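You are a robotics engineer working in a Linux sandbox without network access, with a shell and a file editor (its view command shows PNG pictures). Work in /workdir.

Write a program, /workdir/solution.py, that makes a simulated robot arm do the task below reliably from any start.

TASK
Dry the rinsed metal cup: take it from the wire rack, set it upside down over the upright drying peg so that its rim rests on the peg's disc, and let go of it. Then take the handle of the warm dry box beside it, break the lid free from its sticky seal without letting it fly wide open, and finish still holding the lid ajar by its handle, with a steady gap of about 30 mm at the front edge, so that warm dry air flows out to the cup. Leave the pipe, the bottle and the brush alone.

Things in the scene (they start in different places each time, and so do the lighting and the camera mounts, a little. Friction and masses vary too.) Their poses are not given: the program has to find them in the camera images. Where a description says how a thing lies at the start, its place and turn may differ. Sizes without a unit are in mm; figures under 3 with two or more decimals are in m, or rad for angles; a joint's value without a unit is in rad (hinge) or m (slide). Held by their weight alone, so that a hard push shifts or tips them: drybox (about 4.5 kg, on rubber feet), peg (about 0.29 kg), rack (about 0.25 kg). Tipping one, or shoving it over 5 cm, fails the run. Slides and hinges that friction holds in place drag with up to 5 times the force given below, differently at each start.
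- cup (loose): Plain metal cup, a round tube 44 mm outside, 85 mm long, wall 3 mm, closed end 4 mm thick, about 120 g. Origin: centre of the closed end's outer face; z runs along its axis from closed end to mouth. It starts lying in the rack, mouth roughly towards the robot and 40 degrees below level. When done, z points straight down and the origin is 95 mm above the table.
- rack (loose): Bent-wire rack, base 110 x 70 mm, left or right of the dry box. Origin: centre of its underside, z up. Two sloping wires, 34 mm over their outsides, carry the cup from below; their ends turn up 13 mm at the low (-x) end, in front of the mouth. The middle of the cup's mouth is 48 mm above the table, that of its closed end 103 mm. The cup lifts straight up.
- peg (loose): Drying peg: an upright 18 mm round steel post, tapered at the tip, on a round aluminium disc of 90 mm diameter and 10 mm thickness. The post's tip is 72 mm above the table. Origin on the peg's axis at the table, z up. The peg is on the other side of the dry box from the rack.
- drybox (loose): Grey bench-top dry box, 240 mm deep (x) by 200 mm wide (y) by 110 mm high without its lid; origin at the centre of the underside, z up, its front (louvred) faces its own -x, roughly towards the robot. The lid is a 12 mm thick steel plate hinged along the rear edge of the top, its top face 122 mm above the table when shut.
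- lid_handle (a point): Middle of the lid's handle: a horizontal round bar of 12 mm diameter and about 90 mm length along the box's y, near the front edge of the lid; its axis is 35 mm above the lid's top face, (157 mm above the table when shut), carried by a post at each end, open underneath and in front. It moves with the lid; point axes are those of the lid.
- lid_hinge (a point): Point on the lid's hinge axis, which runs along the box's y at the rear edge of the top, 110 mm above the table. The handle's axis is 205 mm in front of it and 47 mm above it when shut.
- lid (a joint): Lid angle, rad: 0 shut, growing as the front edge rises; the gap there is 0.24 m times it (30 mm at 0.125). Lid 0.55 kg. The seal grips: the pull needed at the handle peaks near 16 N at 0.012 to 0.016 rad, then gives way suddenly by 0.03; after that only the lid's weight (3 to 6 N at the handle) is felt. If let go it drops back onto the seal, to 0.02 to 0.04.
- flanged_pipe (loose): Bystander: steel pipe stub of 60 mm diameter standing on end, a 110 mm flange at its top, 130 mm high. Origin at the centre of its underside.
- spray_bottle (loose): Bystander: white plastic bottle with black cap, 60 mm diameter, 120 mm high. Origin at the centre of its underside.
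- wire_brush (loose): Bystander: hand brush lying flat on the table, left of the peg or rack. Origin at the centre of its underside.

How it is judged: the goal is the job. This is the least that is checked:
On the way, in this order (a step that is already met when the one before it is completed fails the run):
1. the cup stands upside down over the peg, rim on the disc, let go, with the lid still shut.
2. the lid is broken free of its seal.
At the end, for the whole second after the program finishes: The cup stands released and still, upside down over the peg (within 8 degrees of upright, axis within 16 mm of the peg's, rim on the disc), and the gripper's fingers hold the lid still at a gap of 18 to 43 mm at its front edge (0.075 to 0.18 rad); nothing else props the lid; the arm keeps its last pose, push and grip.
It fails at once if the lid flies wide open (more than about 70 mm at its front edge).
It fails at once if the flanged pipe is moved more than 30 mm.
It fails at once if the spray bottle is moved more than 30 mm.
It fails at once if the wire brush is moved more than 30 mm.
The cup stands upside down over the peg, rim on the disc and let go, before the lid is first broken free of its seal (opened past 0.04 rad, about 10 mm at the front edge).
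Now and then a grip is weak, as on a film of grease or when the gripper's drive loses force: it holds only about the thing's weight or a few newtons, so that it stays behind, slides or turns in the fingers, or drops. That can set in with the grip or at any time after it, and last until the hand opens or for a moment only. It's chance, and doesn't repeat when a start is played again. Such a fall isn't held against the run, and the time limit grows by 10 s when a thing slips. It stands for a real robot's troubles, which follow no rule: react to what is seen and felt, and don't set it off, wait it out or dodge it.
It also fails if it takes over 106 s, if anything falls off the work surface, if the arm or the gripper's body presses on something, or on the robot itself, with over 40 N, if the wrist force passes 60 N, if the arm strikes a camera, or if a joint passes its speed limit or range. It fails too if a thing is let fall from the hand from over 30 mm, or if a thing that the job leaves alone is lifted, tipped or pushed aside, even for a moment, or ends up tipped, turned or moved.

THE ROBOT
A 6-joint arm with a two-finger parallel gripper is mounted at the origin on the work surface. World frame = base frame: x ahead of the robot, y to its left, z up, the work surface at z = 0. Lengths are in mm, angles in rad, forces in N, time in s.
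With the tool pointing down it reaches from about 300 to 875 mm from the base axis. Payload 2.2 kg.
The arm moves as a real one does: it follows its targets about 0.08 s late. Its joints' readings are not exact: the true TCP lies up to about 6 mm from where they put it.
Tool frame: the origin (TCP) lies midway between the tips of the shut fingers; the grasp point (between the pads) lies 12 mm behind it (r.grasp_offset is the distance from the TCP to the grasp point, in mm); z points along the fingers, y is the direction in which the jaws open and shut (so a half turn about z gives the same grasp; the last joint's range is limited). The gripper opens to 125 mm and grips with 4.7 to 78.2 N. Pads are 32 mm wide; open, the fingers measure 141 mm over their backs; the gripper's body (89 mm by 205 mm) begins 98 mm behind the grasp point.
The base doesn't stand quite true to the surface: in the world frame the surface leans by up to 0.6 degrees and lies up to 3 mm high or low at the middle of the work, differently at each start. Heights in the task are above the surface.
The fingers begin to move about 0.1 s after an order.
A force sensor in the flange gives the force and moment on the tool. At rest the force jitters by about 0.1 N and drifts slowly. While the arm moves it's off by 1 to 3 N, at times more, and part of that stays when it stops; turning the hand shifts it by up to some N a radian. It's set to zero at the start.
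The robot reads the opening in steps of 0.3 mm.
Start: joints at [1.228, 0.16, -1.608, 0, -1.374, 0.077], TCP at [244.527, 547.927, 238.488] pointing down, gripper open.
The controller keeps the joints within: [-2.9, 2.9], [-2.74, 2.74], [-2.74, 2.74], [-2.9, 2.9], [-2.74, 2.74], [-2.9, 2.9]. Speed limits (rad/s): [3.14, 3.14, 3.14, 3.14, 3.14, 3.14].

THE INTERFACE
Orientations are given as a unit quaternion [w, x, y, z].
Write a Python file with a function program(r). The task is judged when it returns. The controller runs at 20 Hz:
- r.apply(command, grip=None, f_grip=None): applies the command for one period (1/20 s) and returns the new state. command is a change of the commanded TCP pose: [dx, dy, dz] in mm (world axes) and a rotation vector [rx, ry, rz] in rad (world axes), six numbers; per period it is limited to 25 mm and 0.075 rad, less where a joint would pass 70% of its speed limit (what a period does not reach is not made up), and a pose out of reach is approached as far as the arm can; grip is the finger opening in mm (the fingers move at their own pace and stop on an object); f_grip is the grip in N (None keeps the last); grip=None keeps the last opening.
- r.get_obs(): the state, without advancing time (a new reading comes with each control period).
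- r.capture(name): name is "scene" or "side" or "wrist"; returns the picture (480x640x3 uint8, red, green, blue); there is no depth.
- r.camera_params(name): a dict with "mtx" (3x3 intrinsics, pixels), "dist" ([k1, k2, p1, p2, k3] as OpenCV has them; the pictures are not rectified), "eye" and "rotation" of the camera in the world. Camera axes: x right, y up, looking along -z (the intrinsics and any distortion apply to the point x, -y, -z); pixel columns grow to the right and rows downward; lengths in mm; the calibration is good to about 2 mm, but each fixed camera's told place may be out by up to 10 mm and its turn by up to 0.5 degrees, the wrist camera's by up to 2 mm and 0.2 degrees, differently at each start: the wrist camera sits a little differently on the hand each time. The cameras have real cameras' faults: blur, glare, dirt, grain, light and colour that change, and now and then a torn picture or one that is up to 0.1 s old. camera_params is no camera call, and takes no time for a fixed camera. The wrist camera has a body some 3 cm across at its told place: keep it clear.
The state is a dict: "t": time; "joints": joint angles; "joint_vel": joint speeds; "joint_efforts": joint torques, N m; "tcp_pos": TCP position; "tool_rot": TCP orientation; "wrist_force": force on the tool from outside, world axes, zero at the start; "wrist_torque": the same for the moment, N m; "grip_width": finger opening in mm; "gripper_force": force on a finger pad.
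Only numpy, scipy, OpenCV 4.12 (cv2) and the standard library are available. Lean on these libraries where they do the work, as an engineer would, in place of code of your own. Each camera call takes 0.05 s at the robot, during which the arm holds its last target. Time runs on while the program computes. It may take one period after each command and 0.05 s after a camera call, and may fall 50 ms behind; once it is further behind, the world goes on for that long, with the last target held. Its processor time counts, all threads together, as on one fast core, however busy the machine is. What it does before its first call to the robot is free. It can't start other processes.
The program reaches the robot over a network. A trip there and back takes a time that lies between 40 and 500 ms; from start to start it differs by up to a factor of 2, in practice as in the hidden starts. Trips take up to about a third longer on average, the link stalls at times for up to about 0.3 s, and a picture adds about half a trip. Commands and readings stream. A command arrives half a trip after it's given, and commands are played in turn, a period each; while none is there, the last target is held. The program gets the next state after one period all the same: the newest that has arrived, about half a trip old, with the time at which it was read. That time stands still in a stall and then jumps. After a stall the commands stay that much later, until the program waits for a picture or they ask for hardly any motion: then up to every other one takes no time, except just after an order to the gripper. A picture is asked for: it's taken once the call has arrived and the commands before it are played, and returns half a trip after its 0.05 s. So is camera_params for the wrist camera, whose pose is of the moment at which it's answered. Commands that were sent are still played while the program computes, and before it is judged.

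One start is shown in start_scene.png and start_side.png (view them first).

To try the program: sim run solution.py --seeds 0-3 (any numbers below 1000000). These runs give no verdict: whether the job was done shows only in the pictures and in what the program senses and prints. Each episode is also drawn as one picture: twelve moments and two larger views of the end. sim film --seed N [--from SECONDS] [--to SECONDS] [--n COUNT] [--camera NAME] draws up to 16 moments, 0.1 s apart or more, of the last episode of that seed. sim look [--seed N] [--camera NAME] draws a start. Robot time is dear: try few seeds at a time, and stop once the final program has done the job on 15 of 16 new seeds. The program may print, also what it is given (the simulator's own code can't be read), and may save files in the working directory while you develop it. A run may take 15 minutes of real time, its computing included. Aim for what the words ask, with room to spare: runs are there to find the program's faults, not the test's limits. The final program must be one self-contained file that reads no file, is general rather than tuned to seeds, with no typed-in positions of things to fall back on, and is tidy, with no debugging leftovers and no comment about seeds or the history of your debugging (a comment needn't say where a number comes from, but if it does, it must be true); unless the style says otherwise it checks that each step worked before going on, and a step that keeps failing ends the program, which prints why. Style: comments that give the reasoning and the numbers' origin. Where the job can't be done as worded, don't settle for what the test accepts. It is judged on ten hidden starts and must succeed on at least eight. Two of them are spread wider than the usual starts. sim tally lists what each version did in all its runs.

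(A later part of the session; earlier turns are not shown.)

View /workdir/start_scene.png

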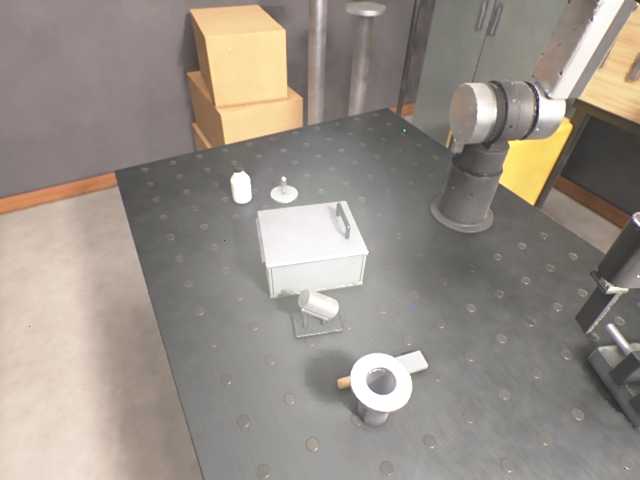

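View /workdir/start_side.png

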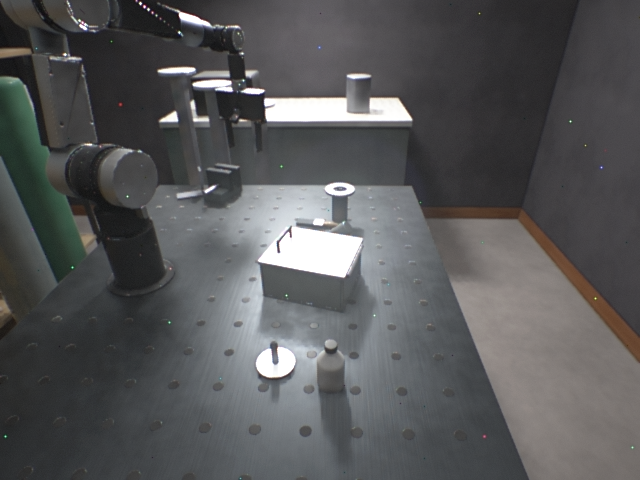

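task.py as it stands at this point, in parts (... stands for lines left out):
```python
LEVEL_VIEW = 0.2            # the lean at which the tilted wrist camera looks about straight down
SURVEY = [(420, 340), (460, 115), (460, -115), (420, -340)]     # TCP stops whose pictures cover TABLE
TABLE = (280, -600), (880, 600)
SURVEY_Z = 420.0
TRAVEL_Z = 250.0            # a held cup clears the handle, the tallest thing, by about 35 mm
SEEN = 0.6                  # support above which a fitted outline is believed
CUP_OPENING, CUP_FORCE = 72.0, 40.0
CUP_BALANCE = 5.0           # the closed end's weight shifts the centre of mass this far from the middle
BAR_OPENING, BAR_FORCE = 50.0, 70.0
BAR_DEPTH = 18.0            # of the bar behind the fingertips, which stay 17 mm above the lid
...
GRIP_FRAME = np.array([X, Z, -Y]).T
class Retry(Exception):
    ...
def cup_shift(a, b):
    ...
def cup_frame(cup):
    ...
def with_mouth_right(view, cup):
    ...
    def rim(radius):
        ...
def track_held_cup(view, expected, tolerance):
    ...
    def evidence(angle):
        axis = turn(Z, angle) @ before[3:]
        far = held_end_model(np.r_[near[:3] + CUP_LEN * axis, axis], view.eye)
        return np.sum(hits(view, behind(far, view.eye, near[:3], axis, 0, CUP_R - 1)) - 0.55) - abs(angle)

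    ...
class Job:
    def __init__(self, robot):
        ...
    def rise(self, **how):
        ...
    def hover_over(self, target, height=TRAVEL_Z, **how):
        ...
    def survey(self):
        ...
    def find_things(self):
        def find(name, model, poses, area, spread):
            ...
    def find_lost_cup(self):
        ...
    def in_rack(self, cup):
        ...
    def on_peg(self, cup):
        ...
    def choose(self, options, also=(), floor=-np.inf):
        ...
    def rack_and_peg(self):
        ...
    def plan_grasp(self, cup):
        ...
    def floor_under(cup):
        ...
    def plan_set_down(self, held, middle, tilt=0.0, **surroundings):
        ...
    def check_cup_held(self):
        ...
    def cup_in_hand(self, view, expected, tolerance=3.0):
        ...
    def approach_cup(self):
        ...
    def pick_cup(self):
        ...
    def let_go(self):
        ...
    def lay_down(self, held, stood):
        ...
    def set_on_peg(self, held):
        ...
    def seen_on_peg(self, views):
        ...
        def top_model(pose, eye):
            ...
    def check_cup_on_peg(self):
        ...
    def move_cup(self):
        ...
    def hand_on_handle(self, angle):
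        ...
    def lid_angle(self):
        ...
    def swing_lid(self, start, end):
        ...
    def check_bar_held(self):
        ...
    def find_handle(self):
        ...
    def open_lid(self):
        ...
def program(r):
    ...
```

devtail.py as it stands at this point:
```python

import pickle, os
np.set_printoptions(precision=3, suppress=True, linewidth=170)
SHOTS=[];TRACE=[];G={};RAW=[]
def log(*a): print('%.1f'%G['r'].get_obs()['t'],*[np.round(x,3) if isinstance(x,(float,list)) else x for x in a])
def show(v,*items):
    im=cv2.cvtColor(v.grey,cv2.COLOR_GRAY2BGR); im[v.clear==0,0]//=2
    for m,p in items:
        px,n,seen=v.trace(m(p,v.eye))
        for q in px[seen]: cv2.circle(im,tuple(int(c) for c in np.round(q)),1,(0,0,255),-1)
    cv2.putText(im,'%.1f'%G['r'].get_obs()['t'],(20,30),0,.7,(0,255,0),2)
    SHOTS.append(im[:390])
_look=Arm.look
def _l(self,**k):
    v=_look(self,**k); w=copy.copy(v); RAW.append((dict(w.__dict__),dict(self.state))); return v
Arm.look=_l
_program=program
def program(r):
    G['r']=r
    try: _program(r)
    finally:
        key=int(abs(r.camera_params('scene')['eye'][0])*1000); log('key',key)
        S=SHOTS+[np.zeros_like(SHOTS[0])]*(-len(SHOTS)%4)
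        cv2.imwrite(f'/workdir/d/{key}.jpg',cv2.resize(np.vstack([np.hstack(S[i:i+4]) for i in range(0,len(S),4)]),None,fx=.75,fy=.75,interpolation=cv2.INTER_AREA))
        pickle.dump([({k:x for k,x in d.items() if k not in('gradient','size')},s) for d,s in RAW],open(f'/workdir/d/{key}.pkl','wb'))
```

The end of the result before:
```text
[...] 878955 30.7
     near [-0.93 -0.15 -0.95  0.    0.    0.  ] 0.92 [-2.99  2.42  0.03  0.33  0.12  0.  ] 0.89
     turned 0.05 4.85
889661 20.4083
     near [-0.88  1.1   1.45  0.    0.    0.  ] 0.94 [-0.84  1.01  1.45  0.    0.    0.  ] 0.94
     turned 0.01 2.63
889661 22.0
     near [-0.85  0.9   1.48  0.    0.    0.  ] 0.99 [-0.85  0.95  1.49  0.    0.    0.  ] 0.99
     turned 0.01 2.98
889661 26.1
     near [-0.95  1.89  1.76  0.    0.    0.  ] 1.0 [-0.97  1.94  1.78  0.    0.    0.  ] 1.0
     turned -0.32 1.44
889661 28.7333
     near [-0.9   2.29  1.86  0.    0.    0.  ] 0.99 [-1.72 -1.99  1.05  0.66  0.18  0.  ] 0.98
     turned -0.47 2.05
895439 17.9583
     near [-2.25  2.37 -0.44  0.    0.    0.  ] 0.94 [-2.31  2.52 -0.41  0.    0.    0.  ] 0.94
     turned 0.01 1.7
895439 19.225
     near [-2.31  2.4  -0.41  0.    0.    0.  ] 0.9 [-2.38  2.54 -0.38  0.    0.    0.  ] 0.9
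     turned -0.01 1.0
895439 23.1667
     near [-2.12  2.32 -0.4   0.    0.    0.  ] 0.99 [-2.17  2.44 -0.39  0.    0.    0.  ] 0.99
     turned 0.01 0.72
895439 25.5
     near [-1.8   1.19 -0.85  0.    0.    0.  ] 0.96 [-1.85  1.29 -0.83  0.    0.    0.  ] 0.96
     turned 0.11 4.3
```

```bash
cd /workdir; python3 - <<'E'
s=open('task.py').read()
a='''        return np.sum(hits(view, behind(far, view.eye, near[:3], axis, 0, CUP_R - 1)) - 0.55) - abs(angle)
'''
assert a in s
s=s.replace(a,'''        seen = np.sum(hits(view, behind(far, view.eye, near[:3], axis, 0, CUP_R - 1)) - 0.55)
        slide = np.cross(expected[:3] - near[:3], axis)[2]
        return seen - (angle / 0.4) ** 2 - (slide / 8) ** 2        # in doubt, the least slip
''').replace("(-18, 7)","(-20, 7)")
open('task.py','w').write(s)
s=open('devtail.py').read()
s=s.replace("        S=SHOTS+","        for n in ('scene','side'): SHOTS.append(np.ascontiguousarray(r.capture(n)[90:,:,::-1]))\n        cv2.imwrite(f'/workdir/d/{key}_end.png',np.hstack([G.get('placed',SHOTS[0]),SHOTS[-2][:,160:480],SHOTS[-1][:,160:480]]))\n        S=SHOTS+")
s=s.replace("    SHOTS.append(im[:390])","    SHOTS.append(im[:390])\n    if items and items[0][0].__name__=='top_model': G['placed']=im[:390]")
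open('devtail.py','w').write(s)
E
cat > ends.py <<'E'
import re,sys,cv2,numpy as np
t=open(sys.argv[1]).read();I=[]
for seed,key in re.findall(r'seed (\d+): .*?key (\d+)',t,re.S):
    im=cv2.imread(f'd/{key}_end.png');cv2.putText(im,seed,(20,70),0,1.2,(0,255,255),3);I.append(cv2.resize(im,None,fx=.75,fy=.75,interpolation=cv2.INTER_AREA))
I+=[I[0]*0]*(len(I)%2)
cv2.imwrite('m.jpg',np.vstack([np.hstack(I[i:i+2]) for i in range(0,len(I),2)]))
E
cat base.py task.py devtail.py > dev.py; sim run dev.py --seeds 0-7 > o.txt; grep -E "^seed.*:.*\(|peaks|Trying|Stopped|Done|Error|turned|contact|placed| lid \[|key" o.txt; python3 ends.py o.txt
```

View /workdir/m.jpg

```text
seed 0: ran (48.78 s, 4.35 s of it while the program computed)
  peaks (forces smoothed over 0.04 s; joint_speed as a share of its limit): {'wrist_N': 19.53, 'joint_speed': 0.58}
    32.3 contact [ 0.     0.    -7.527] [-2.633  2.025 15.698]
    36.1 placed [-0.552  6.598  7.844] 0.944
    42.8 lid [ 560.113 -106.365    1.823   -0.431   -0.006] 0.984
    46.3 lid [ 560.397 -106.536    1.823   -0.431    0.119] 0.982
    46.8 lid [ 560.406 -106.542    1.823   -0.431    0.12 ] 0.981
    Done: the cup is on the peg and the lid is held 30 mm ajar.
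    46.8 key 878955
seed 1: ran (53.93 s, 3.73 s of it while the program computed)
  peaks (forces smoothed over 0.04 s; joint_speed as a share of its limit): {'wrist_N': 15.41, 'joint_speed': 0.52}
    34.6 contact [ 0.    0.   -4.72] [-2.603  0.933 14.763]
    39.0 placed [ 1.784 -5.648  0.392] 0.992
    47.2 lid [595.816  21.479  -0.936  -0.146   0.001] 0.979
    50.9 lid [596.227  21.681  -0.936  -0.147   0.11 ] 0.976
    51.5 lid [596.253  21.664  -0.936  -0.147   0.109] 0.974
    Done: the cup is on the peg and the lid is held 26 mm ajar.
    51.5 key 889661
seed 2: ran (47.35 s, 4.43 s of it while the program computed)
  peaks (forces smoothed over 0.04 s; joint_speed as a share of its limit): {'wrist_N': 15.96, 'joint_speed': 0.5}
    31.6 contact [ 0.     0.    -4.612] [-2.045  1.914 12.916]
    35.1 placed [ 0.606 -5.731  0.016] 0.994
    41.4 lid [545.349 -94.354  -3.041  -0.617  -0.009] 0.982
    44.9 lid [545.251 -94.637  -3.041  -0.616   0.118] 0.987
    45.3 lid [545.243 -94.643  -3.041  -0.616   0.118] 0.986
    Done: the cup is on the peg and the lid is held 30 mm ajar.
    45.3 key 895439
seed 3: ran (46.77 s, 3.3 s of it while the program computed)
  peaks (forces smoothed over 0.04 s; joint_speed as a share of its limit): {'wrist_N': 10.93, 'joint_speed': 0.49}
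    30.4 contact [ 0.     0.    -6.367] [-0.792  0.744 11.357]
    34.0 placed [-0.542 -1.968 -0.176] 0.998
    40.9 lid [575.567  16.21  -10.557   0.242   0.003] 0.992
    44.4 lid [574.802  15.899 -10.557   0.242   0.127] 0.993
    44.7 lid [574.817  15.923 -10.557   0.242   0.126] 0.993
    Done: the cup is on the peg and the lid is held 29 mm ajar.
    44.7 key 889488
seed 4: ran (48.21 s, 3.67 s of it while the program computed)
  peaks (forces smoothed over 0.04 s; joint_speed as a share of its limit): {'wrist_N': 12.67, 'joint_speed': 0.55}
    30.9 contact [ 0.     0.    -3.077] [-2.096  1.929 13.923]
    34.9 placed [ 1.595 -5.784  0.665] 0.998
    42.1 lid [591.698 -80.079  -0.658  -0.565  -0.012] 0.984
    45.7 lid [591.862 -80.001  -0.658  -0.565   0.117] 0.982
    46.1 lid [591.853 -79.994  -0.658  -0.565   0.116] 0.982
    Done: the cup is on the peg and the lid is held 31 mm ajar.
    46.1 key 899179
seed 5: ran (48.34 s, 3.61 s of it while the program computed)
  peaks (forces smoothed over 0.04 s; joint_speed as a share of its limit): {'wrist_N': 12.01, 'joint_speed': 0.62}
    31.1 contact [ 0.     0.    -3.065] [-1.207 -1.489 12.071]
    34.6 placed [-1.371 -3.033  0.007] 0.998
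    42.1 lid [570.115  -2.158  -3.153  -0.552  -0.007] 0.992
    45.6 lid [570.387  -2.777  -3.153  -0.539   0.106] 0.989
    46.1 lid [570.44   -2.646  -3.153  -0.539   0.105] 0.989
    Done: the cup is on the peg and the lid is held 27 mm ajar.
    46.1 key 887197
seed 6: ran (51.88 s, 3.85 s of it while the program computed)
  peaks (forces smoothed over 0.04 s; joint_speed as a share of its limit): {'wrist_N': 14.22, 'joint_speed': 0.57}
    33.9 contact [ 0.    0.   -4.87] [-1.733 -1.167 13.247]
    37.7 placed [-0.944 -2.263 -0.118] 0.994
    45.2 lid [ 497.565 -116.82     5.328   -0.58     0.005] 0.986
    48.9 lid [ 498.12  -117.163    5.328   -0.58     0.128] 0.984
    49.4 lid [ 498.159 -117.17     5.328   -0.58     0.127] 0.981
    Done: the cup is on the peg and the lid is held 29 mm ajar.
    49.5 key 887128
seed 7: ran (46.8 s, 3.75 s of it while the program computed)
  peaks (forces smoothed over 0.04 s; joint_speed as a share of its limit): {'wrist_N': 11.29, 'joint_speed': 0.57}
    31.0 contact [ 0.     0.    -8.362] [-1.476  1.662 11.365]
    34.5 placed [-1.125 -1.451 -0.013] 0.997
    40.8 lid [569.951 -15.513   2.004  -0.497  -0.011] 0.986
    44.5 lid [570.266 -15.868   2.004  -0.497   0.115] 0.989
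    44.9 lid [570.264 -15.868   2.004  -0.497   0.115] 0.989
    Done: the cup is on the peg and the lid is held 30 mm ajar.
    44.9 key 868370
```

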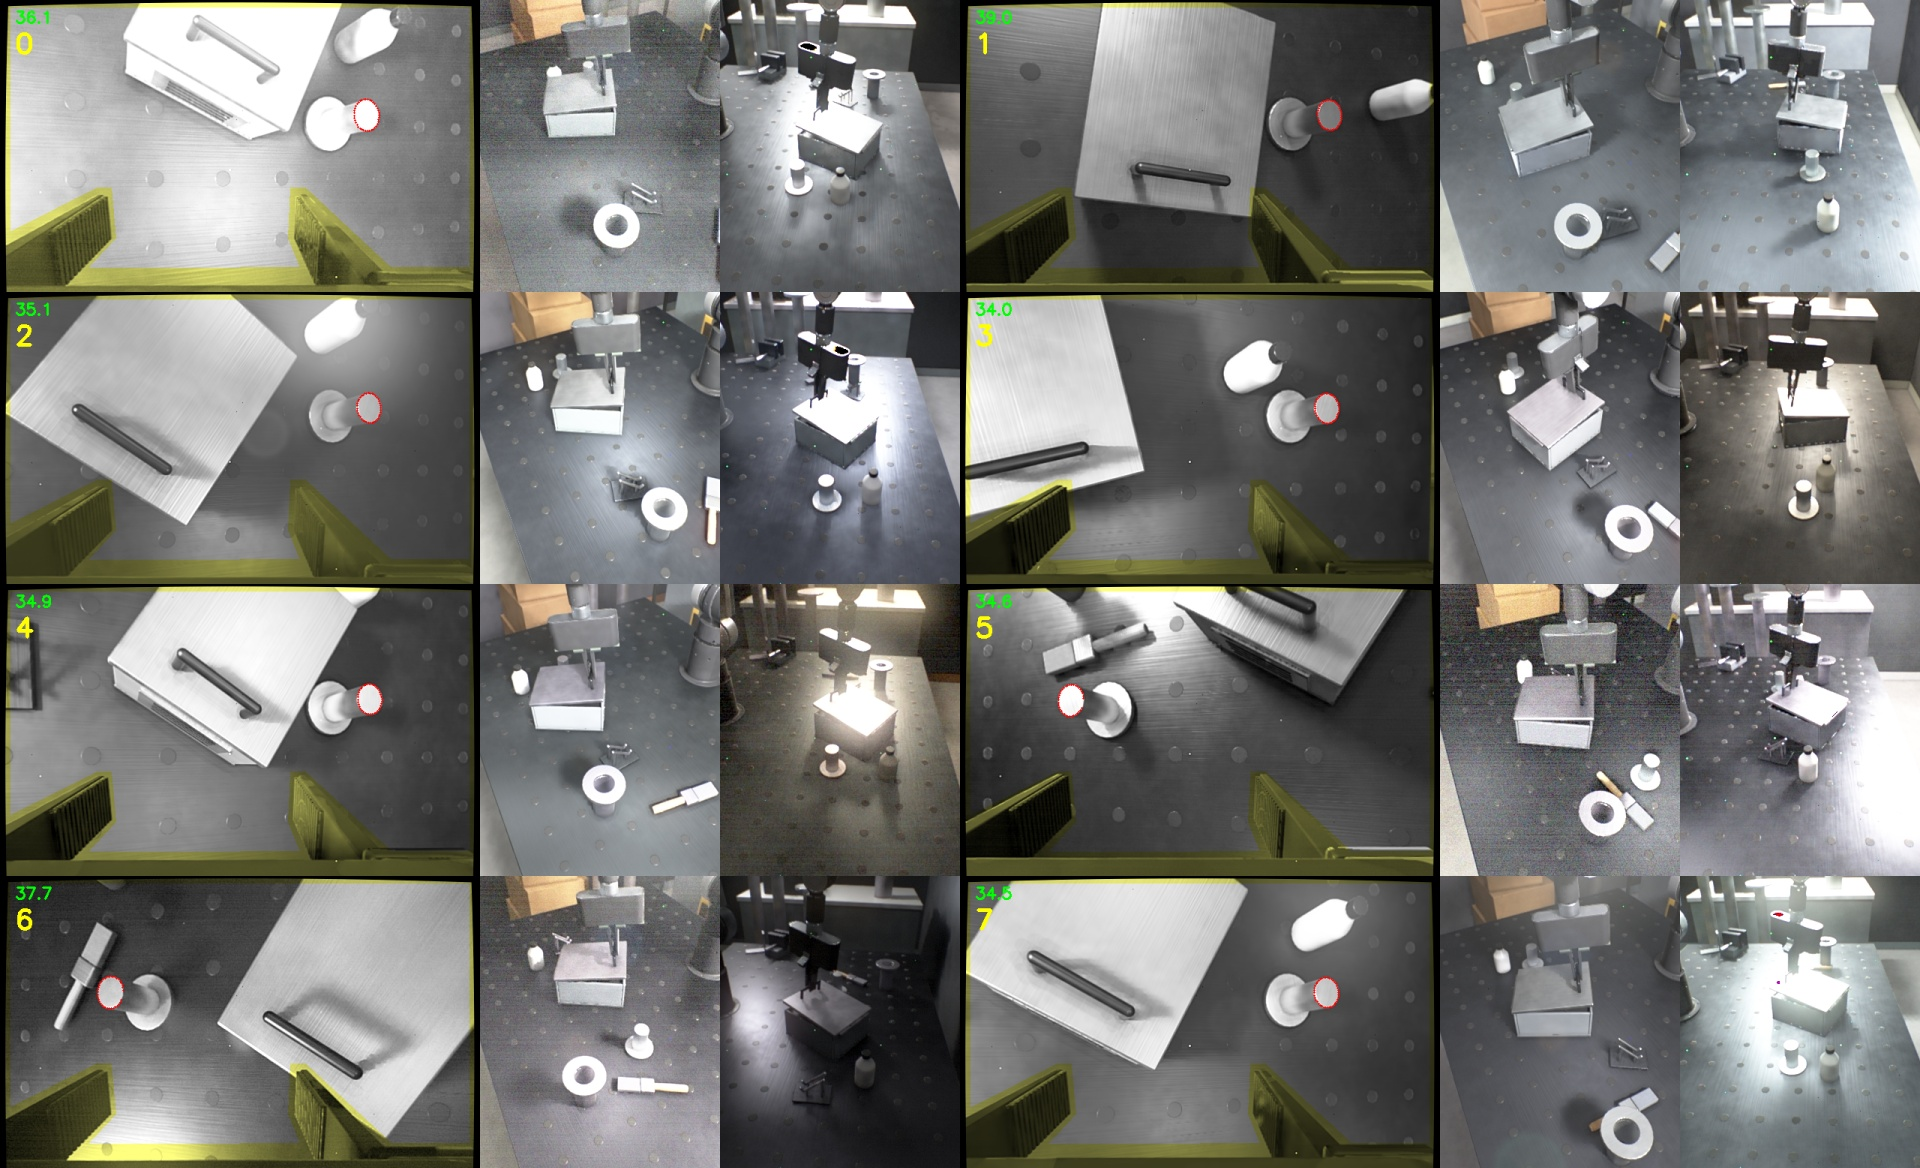

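```bash
cd /workdir; grep -E "^seed.*ran|dry box|lid1|end force|peg \[" o.txt; grep -A3 trace o.txt | grep "]]"
cat > inject.py <<'E'

class Faulty:
    """Test only: lets go of / weakens the grip some periods after the n-th closing."""
    def __init__(s,r,nth,after,kind): s.r=r;s.nth=nth;s.after=after;s.kind=kind;s.n=0;s.k=None
    def __getattr__(s,a): return getattr(s.r,a)
    def apply(s,c,grip=None,f_grip=None):
        if grip==0:
            s.n+=1
            if s.n==s.nth: s.k=0
        elif s.k is not None:
            s.k+=1
            if s.k==s.after:
                log('INJECT',s.kind,s.r.get_obs()['tcp_pos'])
                if s.kind=='weak': f_grip=4.7
                else: grip=s.r.get_obs()['grip_width']+(6 if s.kind=='drop' else 0.6)
            if s.k==s.after+dict(drop=10,blip=1,weak=-1)[s.kind]: grip=0
        return s.r.apply(c,grip=grip,f_grip=f_grip)
_p2=program
def program(r):
    key=int(abs(r.camera_params('scene')['eye'][0])*1000)
    _p2(Faulty(r,*PLAN[[878955,889661,895439,889488,899179,887197,887128,868370,917075,889124,887301,869751].index(key)]))
E
echo 'PLAN={0:(1,26,"drop"),1:(1,55,"drop"),2:(1,85,"drop"),3:(1,110,"drop"),4:(1,95,"blip"),5:(2,40,"weak")}' > plan.py
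cat dev.py inject.py plan.py > devf.py; sim run devf.py --seeds 0-5 > f.txt; grep -E "^seed.*:.*\(|peaks|Trying|Stopped|Done|Error|turned|contact|placed|key|INJ|cand|rims|rack\?|cup[12]|File" f.txt; python3 ends.py f.txt
```

View /workdir/m.jpg

```text
seed 0: ran (48.78 s, 4.35 s of it while the program computed)
    7.8 dry box [ 557.775 -106.391    4.262   -0.436    0.   ] [0.94  0.96  0.994 0.839]
    7.9 peg [ 436.97  -286.458    6.171] [0.    0.938 0.881 0.965]
    23.3 peg [ 434.486 -286.035    6.726] 0.914
    38.6 lid1 [ 560.192 -106.584    2.747   -0.435    0.   ] 0.996
    39.7 lid1 [ 560.34  -106.495    1.823   -0.432    0.   ] 0.994
    46.8 end force [-6.743  1.861 -1.419]
seed 1: ran (53.93 s, 3.73 s of it while the program computed)
    9.1 dry box [596.565  23.809   2.189  -0.145   0.   ] [0.971 0.991 0.992 0.797]
    9.2 peg [ 596.118 -199.596    1.916] [0.    0.954 0.991 0.998]
    25.9 peg [ 596.929 -199.092   -1.835] 0.997
    41.9 lid1 [596.283  21.687  -0.488  -0.149   0.   ] 0.99
    43.4 lid1 [595.901  21.13   -0.936  -0.146   0.   ] 0.987
    51.5 end force [ 6.393  0.729 -5.932]
seed 2: ran (47.35 s, 4.43 s of it while the program computed)
    7.9 dry box [544.634 -94.712   0.26   -0.608   0.   ] [0.991 0.994 0.994 0.966]
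    8.0 peg [ 535.778 -379.098    0.732] [0.    0.896 0.978 0.99 ]
    23.2 peg [ 536.246 -378.537   -4.32 ] 0.98
    37.0 lid1 [546.834 -94.378  -0.992  -0.606   0.   ] 0.992
    38.2 lid1 [545.468 -94.303  -3.041  -0.606   0.   ] 0.978
    45.3 end force [-5.584  2.655 -2.214]
seed 3: ran (46.77 s, 3.3 s of it while the program computed)
    7.8 dry box [574.629  16.456  -0.566   0.242   0.   ] [0.992 0.997 0.997 0.849]
    8.0 peg [ 569.313 -379.854    0.087] [0.    0.798 0.994 0.997]
    22.1 peg [ 570.116 -380.25    -1.906] 0.988
    36.3 lid1 [575.049  16.351  -1.773   0.241   0.   ] 0.995
    37.5 lid1 [575.327  16.089 -10.557   0.242   0.   ] 0.995
    44.7 end force [-6.542 -0.923 -1.894]
seed 4: ran (48.21 s, 3.67 s of it while the program computed)
    8.1 dry box [590.509 -81.736   1.798  -0.569   0.   ] [0.949 0.994 0.998 0.995]
    8.2 peg [ 528.462 -273.694    4.817] [0.    0.966 0.985 0.991]
    22.8 peg [ 528.033 -273.503    1.467] 0.962
    37.2 lid1 [591.864 -80.095   0.749  -0.566   0.   ] 0.995
    38.6 lid1 [591.478 -80.29   -0.658  -0.565   0.   ] 0.991
    46.1 end force [-4.784  2.185 -2.015]
seed 5: ran (48.34 s, 3.61 s of it while the program computed)
    8.5 dry box [570.435  -4.699  -1.266  -0.553   0.   ] [0.973 0.992 0.993 0.941]
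    8.6 peg [423.585 311.217   0.214] [0.998 0.983 0.448 0.   ]
    22.8 peg [423.342 311.956   0.547] 0.998
    37.0 lid1 [570.555  -2.316  -2.395  -0.551   0.   ] 0.996
    38.5 lid1 [570.215  -2.328  -3.153  -0.552   0.   ] 0.992
    46.1 end force [-4.878  2.488 -2.268]
seed 6: ran (51.88 s, 3.85 s of it while the program computed)
    9.4 dry box [ 496.093 -116.2      4.526   -0.579    0.   ] [0.816 0.987 0.99  0.99 ]
    9.5 peg [497.949 206.397   6.728] [0.932 0.992 0.969 0.   ]
    25.1 peg [498.126 206.56    4.773] 0.972
    40.0 lid1 [ 497.638 -116.169    3.056   -0.579    0.   ] 0.989
    41.5 lid1 [ 497.758 -116.54     5.328   -0.58     0.   ] 0.983
    49.5 end force [-4.517  4.623 -2.298]
seed 7: ran (46.8 s, 3.75 s of it while the program computed)
    7.6 dry box [568.998 -15.776   1.953  -0.495   0.   ] [0.962 0.996 0.996 0.948]
    7.7 peg [ 519.146 -301.388    3.723] [0.    0.989 0.998 0.999]
    22.3 peg [ 519.165 -301.603    2.289] 0.979
    36.6 lid1 [570.877 -14.634   1.986  -0.491   0.   ] 0.995
    37.7 lid1 [570.68  -15.459   2.004  -0.496   0.   ] 0.99
    44.9 end force [-4.414  2.464 -2.999]
     [ 4.5  4.2  2.4 -6.1 -4.5 -2.5 -2.1 -2.3 -1.9 -1.7 -1.3]] 10.982 70.005
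     [ -1.1  -1.2  -1.9  -6.7 -11.4  -3.6  -5.2  -6.2  -6.3  -6.   -6. ]] 10.982 70.001
     [ 1.6  1.7 -1.6 -9.  -0.6 -2.7 -2.4 -1.9 -2.2 -2.9 -2.1]] 10.982 69.999
     [ 2.   2.1  0.9 -7.5 -4.7 -2.9 -2.2 -2.5 -1.8 -1.8 -2. ]] 10.404 68.9
     [ 0.6  1.2 -0.5 -8.  -4.7 -3.1 -2.9 -2.9 -1.4 -2.1 -2.3]] 10.982 70.008
     [ 2.5  2.3  1.3 -6.  -9.7 -1.9 -2.5 -1.9 -2.1 -2.5 -2.3]] 10.982 69.997
     [ 3.2  3.3  3.8 -2.3 -9.5  0.9 -2.5 -3.1 -2.6 -2.3 -2. ]] 10.982 70.001
     [ 2.   2.2 -1.  -9.  -0.2 -3.4 -3.7 -3.7 -3.5 -3.2 -3.2]] 10.982 69.999
seed 0: ran (60.18 s, 4.03 s of it while the program computed)
  peaks (forces smoothed over 0.04 s; joint_speed as a share of its limit): {'wrist_N': 16.31, 'joint_speed': 0.58}
    12.3 cup1 [551.556 308.935  76.073  -0.702   0.42   -0.641] 0.895
    14.4 cup2 [551.522 308.83   77.66   -0.687   0.41   -0.642] 0.869
    18.4 INJECT drop [550.025 308.569  71.513]
    19.3 turned 0.02 1.567
    Trying again: the grip on the cup is not firm.
    23.6 cup1 [550.985 307.604  76.34   -0.7     0.407  -0.642] 0.882
    25.8 cup2 [550.847 307.641  78.22   -0.683   0.409  -0.642] 0.875
    43.7 contact [ 0.     0.    -7.881] [-2.274  2.191 15.088]
    47.5 placed [-0.272  6.282  7.853] 0.924
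    Done: the cup is on the peg and the lid is held 31 mm ajar.
    58.2 key 878955
seed 1: ran (44.78 s, 4.67 s of it while the program computed)
  peaks (forces smoothed over 0.04 s; joint_speed as a share of its limit): {'wrist_N': 7.05, 'joint_speed': 0.35}
    13.7 cup1 [558.151 368.284  71.281  -0.748   0.164  -0.643] 0.838
    15.9 cup2 [558.154 368.803  70.836  -0.761   0.162  -0.642] 0.874
    22.3 INJECT drop [557.88  367.973 108.22 ]
    Trying again: the cup is not between the fingers.
    31.3 placed [ -7.014 -10.891  -0.053] 0.041
    31.3 in rack? [556.786 370.959  73.34   -0.731   0.19   -0.643] 0.395 0.807
    32.7 cand 0.332 [520. 164.  22.   1.   0.   0.]
    32.7 cand 0.325 [452.  160.   42.5  -0.   -0.   -1. ]
    32.7 cand 0.312 [520.    164.     22.     -0.981   0.195   0.   ]
    32.7 cand 0.282 [520.    156.     22.     -0.924   0.383   0.   ]
    32.7 cand 0.282 [516.    152.     22.     -0.924   0.383   0.   ]
    35.3 cup1 [521.301 168.897  24.25    0.991  -0.16    0.016] 0.557
    Trying again: there is no room for the hand.
    37.5 cup1 [521.768 169.271  24.808   0.991  -0.17    0.015] 0.553
    Trying again: there is no room for the hand.
    39.6 cup1 [521.709 169.268  25.093   0.991  -0.173   0.018] 0.547
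    Trying again: there is no room for the hand.
    41.7 cup1 [521.655 169.206  24.727   0.991  -0.168   0.014] 0.563
    Stopped: there is no room for the hand, after 5 tries.
    42.4 key 889661
seed 2: ran (69.43 s, 5.72 s of it while the program computed)
  peaks (forces smoothed over 0.04 s; joint_speed as a share of its limit): {'wrist_N': 11.0, 'joint_speed': 0.57}
    11.9 cup1 [596.804 258.839  72.457  -0.741   0.271  -0.642] 0.871
    13.8 cup2 [596.505 258.984  74.85   -0.732   0.277  -0.642] 0.902
    21.2 INJECT drop [508.914 -55.107 252.767]
    Trying again: the cup is not between the fingers.
    29.1 placed [-13.  13.   0.] 0.0
    29.1 in rack? [594.575 256.935  77.122  -0.73    0.283  -0.643] 0.429 0.825
    30.6 cand 0.385 [ 364.    -364.      22.      -0.195    0.981    0.   ]
    30.6 cand 0.299 [ 360. -364.   22.    0.    1.    0.]
    30.6 cand 0.26 [ 364.    -364.      22.      -0.383    0.924    0.   ]
    30.6 cand 0.211 [ 364.    -364.      22.       0.195    0.981    0.   ]
    30.6 cand 0.183 [ 372.    -360.      22.      -0.383    0.924    0.   ]
    33.8 cup1 [ 361.238 -363.919   17.3     -0.142    0.984    0.016] 0.925
    37.0 cup2 [ 362.736 -363.699   17.405   -0.145    0.984    0.01 ] 0.854
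    37.0 rims [2.982 2.083 0.183 0.163 0.125 0.156]
    53.5 contact [ 0.     0.    -5.743] [-1.821  1.2    9.335]
    57.4 placed [-2.004 -6.245  0.207] 0.994
    Done: the cup is on the peg and the lid is held 30 mm ajar.
    67.5 key 895439
seed 3: ran (73.83 s, 5.3 s of it while the program computed)
  peaks (forces smoothed over 0.04 s; joint_speed as a share of its limit): {'wrist_N': 11.12, 'joint_speed': 0.49}
    11.7 cup1 [537.43  218.713  70.344  -0.78   -0.088  -0.642] 0.89
    13.4 cup2 [537.38  218.592  72.054  -0.754  -0.084  -0.643] 0.904
    22.5 INJECT drop [ 480.819 -333.964  250.328]
    Trying again: the cup is not between the fingers.
    30.6 placed [-14.  13.   0.] 0.0
    30.6 in rack? [532.497 217.867  76.463  -1.035  -0.167  -0.641] 0.622 0.813
    32.1 cand 0.705 [ 524.    -496.      22.       0.924    0.383    0.   ]
    32.1 cand 0.49 [ 520.    -496.      22.       0.981    0.195    0.   ]
    32.1 cand 0.412 [ 524.    -500.      22.       0.831    0.556    0.   ]
    32.1 cand 0.352 [ 516.    -524.      22.      -0.981    0.195    0.   ]
    32.1 cand 0.347 [ 520. -496.   22.    1.    0.    0.]
    35.3 cup1 [ 526.428 -497.837   15.114    0.928    0.353    0.049] 0.947
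    39.0 cup2 [ 525.639 -497.368   16.391    0.929    0.352    0.035] 0.934
    39.0 rims [0. 0. 0. 0. 0. 0.]
    56.0 contact [ 0.     0.    -2.394] [-0.608  0.305 10.901]
    61.0 placed [-0.365  1.925  0.112] 0.998
    Done: the cup is on the peg and the lid is held 29 mm ajar.
    71.8 key 889488
seed 4: ran (48.43 s, 3.81 s of it while the program computed)
  peaks (forces smoothed over 0.04 s; joint_speed as a share of its limit): {'wrist_N': 12.63, 'joint_speed': 0.55}
    12.7 cup1 [558.673 197.224  71.686  -0.814  -0.036  -0.641] 0.79
    14.4 cup2 [558.327 196.984  73.755  -0.806  -0.03   -0.641] 0.796
    22.9 INJECT blip [ 423.006 -233.771  249.848]
    31.1 contact [ 0.     0.    -3.352] [-2.056  1.602 13.764]
    35.1 placed [ 1.617 -5.25   0.758] 0.998
    Done: the cup is on the peg and the lid is held 31 mm ajar.
    46.3 key 899179
seed 5: ran (56.23 s, 3.53 s of it while the program computed)
  peaks (forces smoothed over 0.04 s; joint_speed as a share of its limit): {'wrist_N': 12.47, 'joint_speed': 0.62}
    12.0 cup1 [ 459.058 -179.936   69.597   -0.762    0.238   -0.643] 0.971
    13.9 cup2 [ 458.844 -179.48    70.133   -0.737    0.226   -0.644] 0.927
    31.0 contact [ 0.     0.    -3.468] [-1.354 -1.662 12.103]
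    34.6 placed [-0.843 -3.73   0.592] 0.998
    43.1 INJECT weak [497.288  43.053 136.891]
    Trying again: the handle is not between the fingers.
    Done: the cup is on the peg and the lid is held 31 mm ajar.
    53.9 key 887197
```

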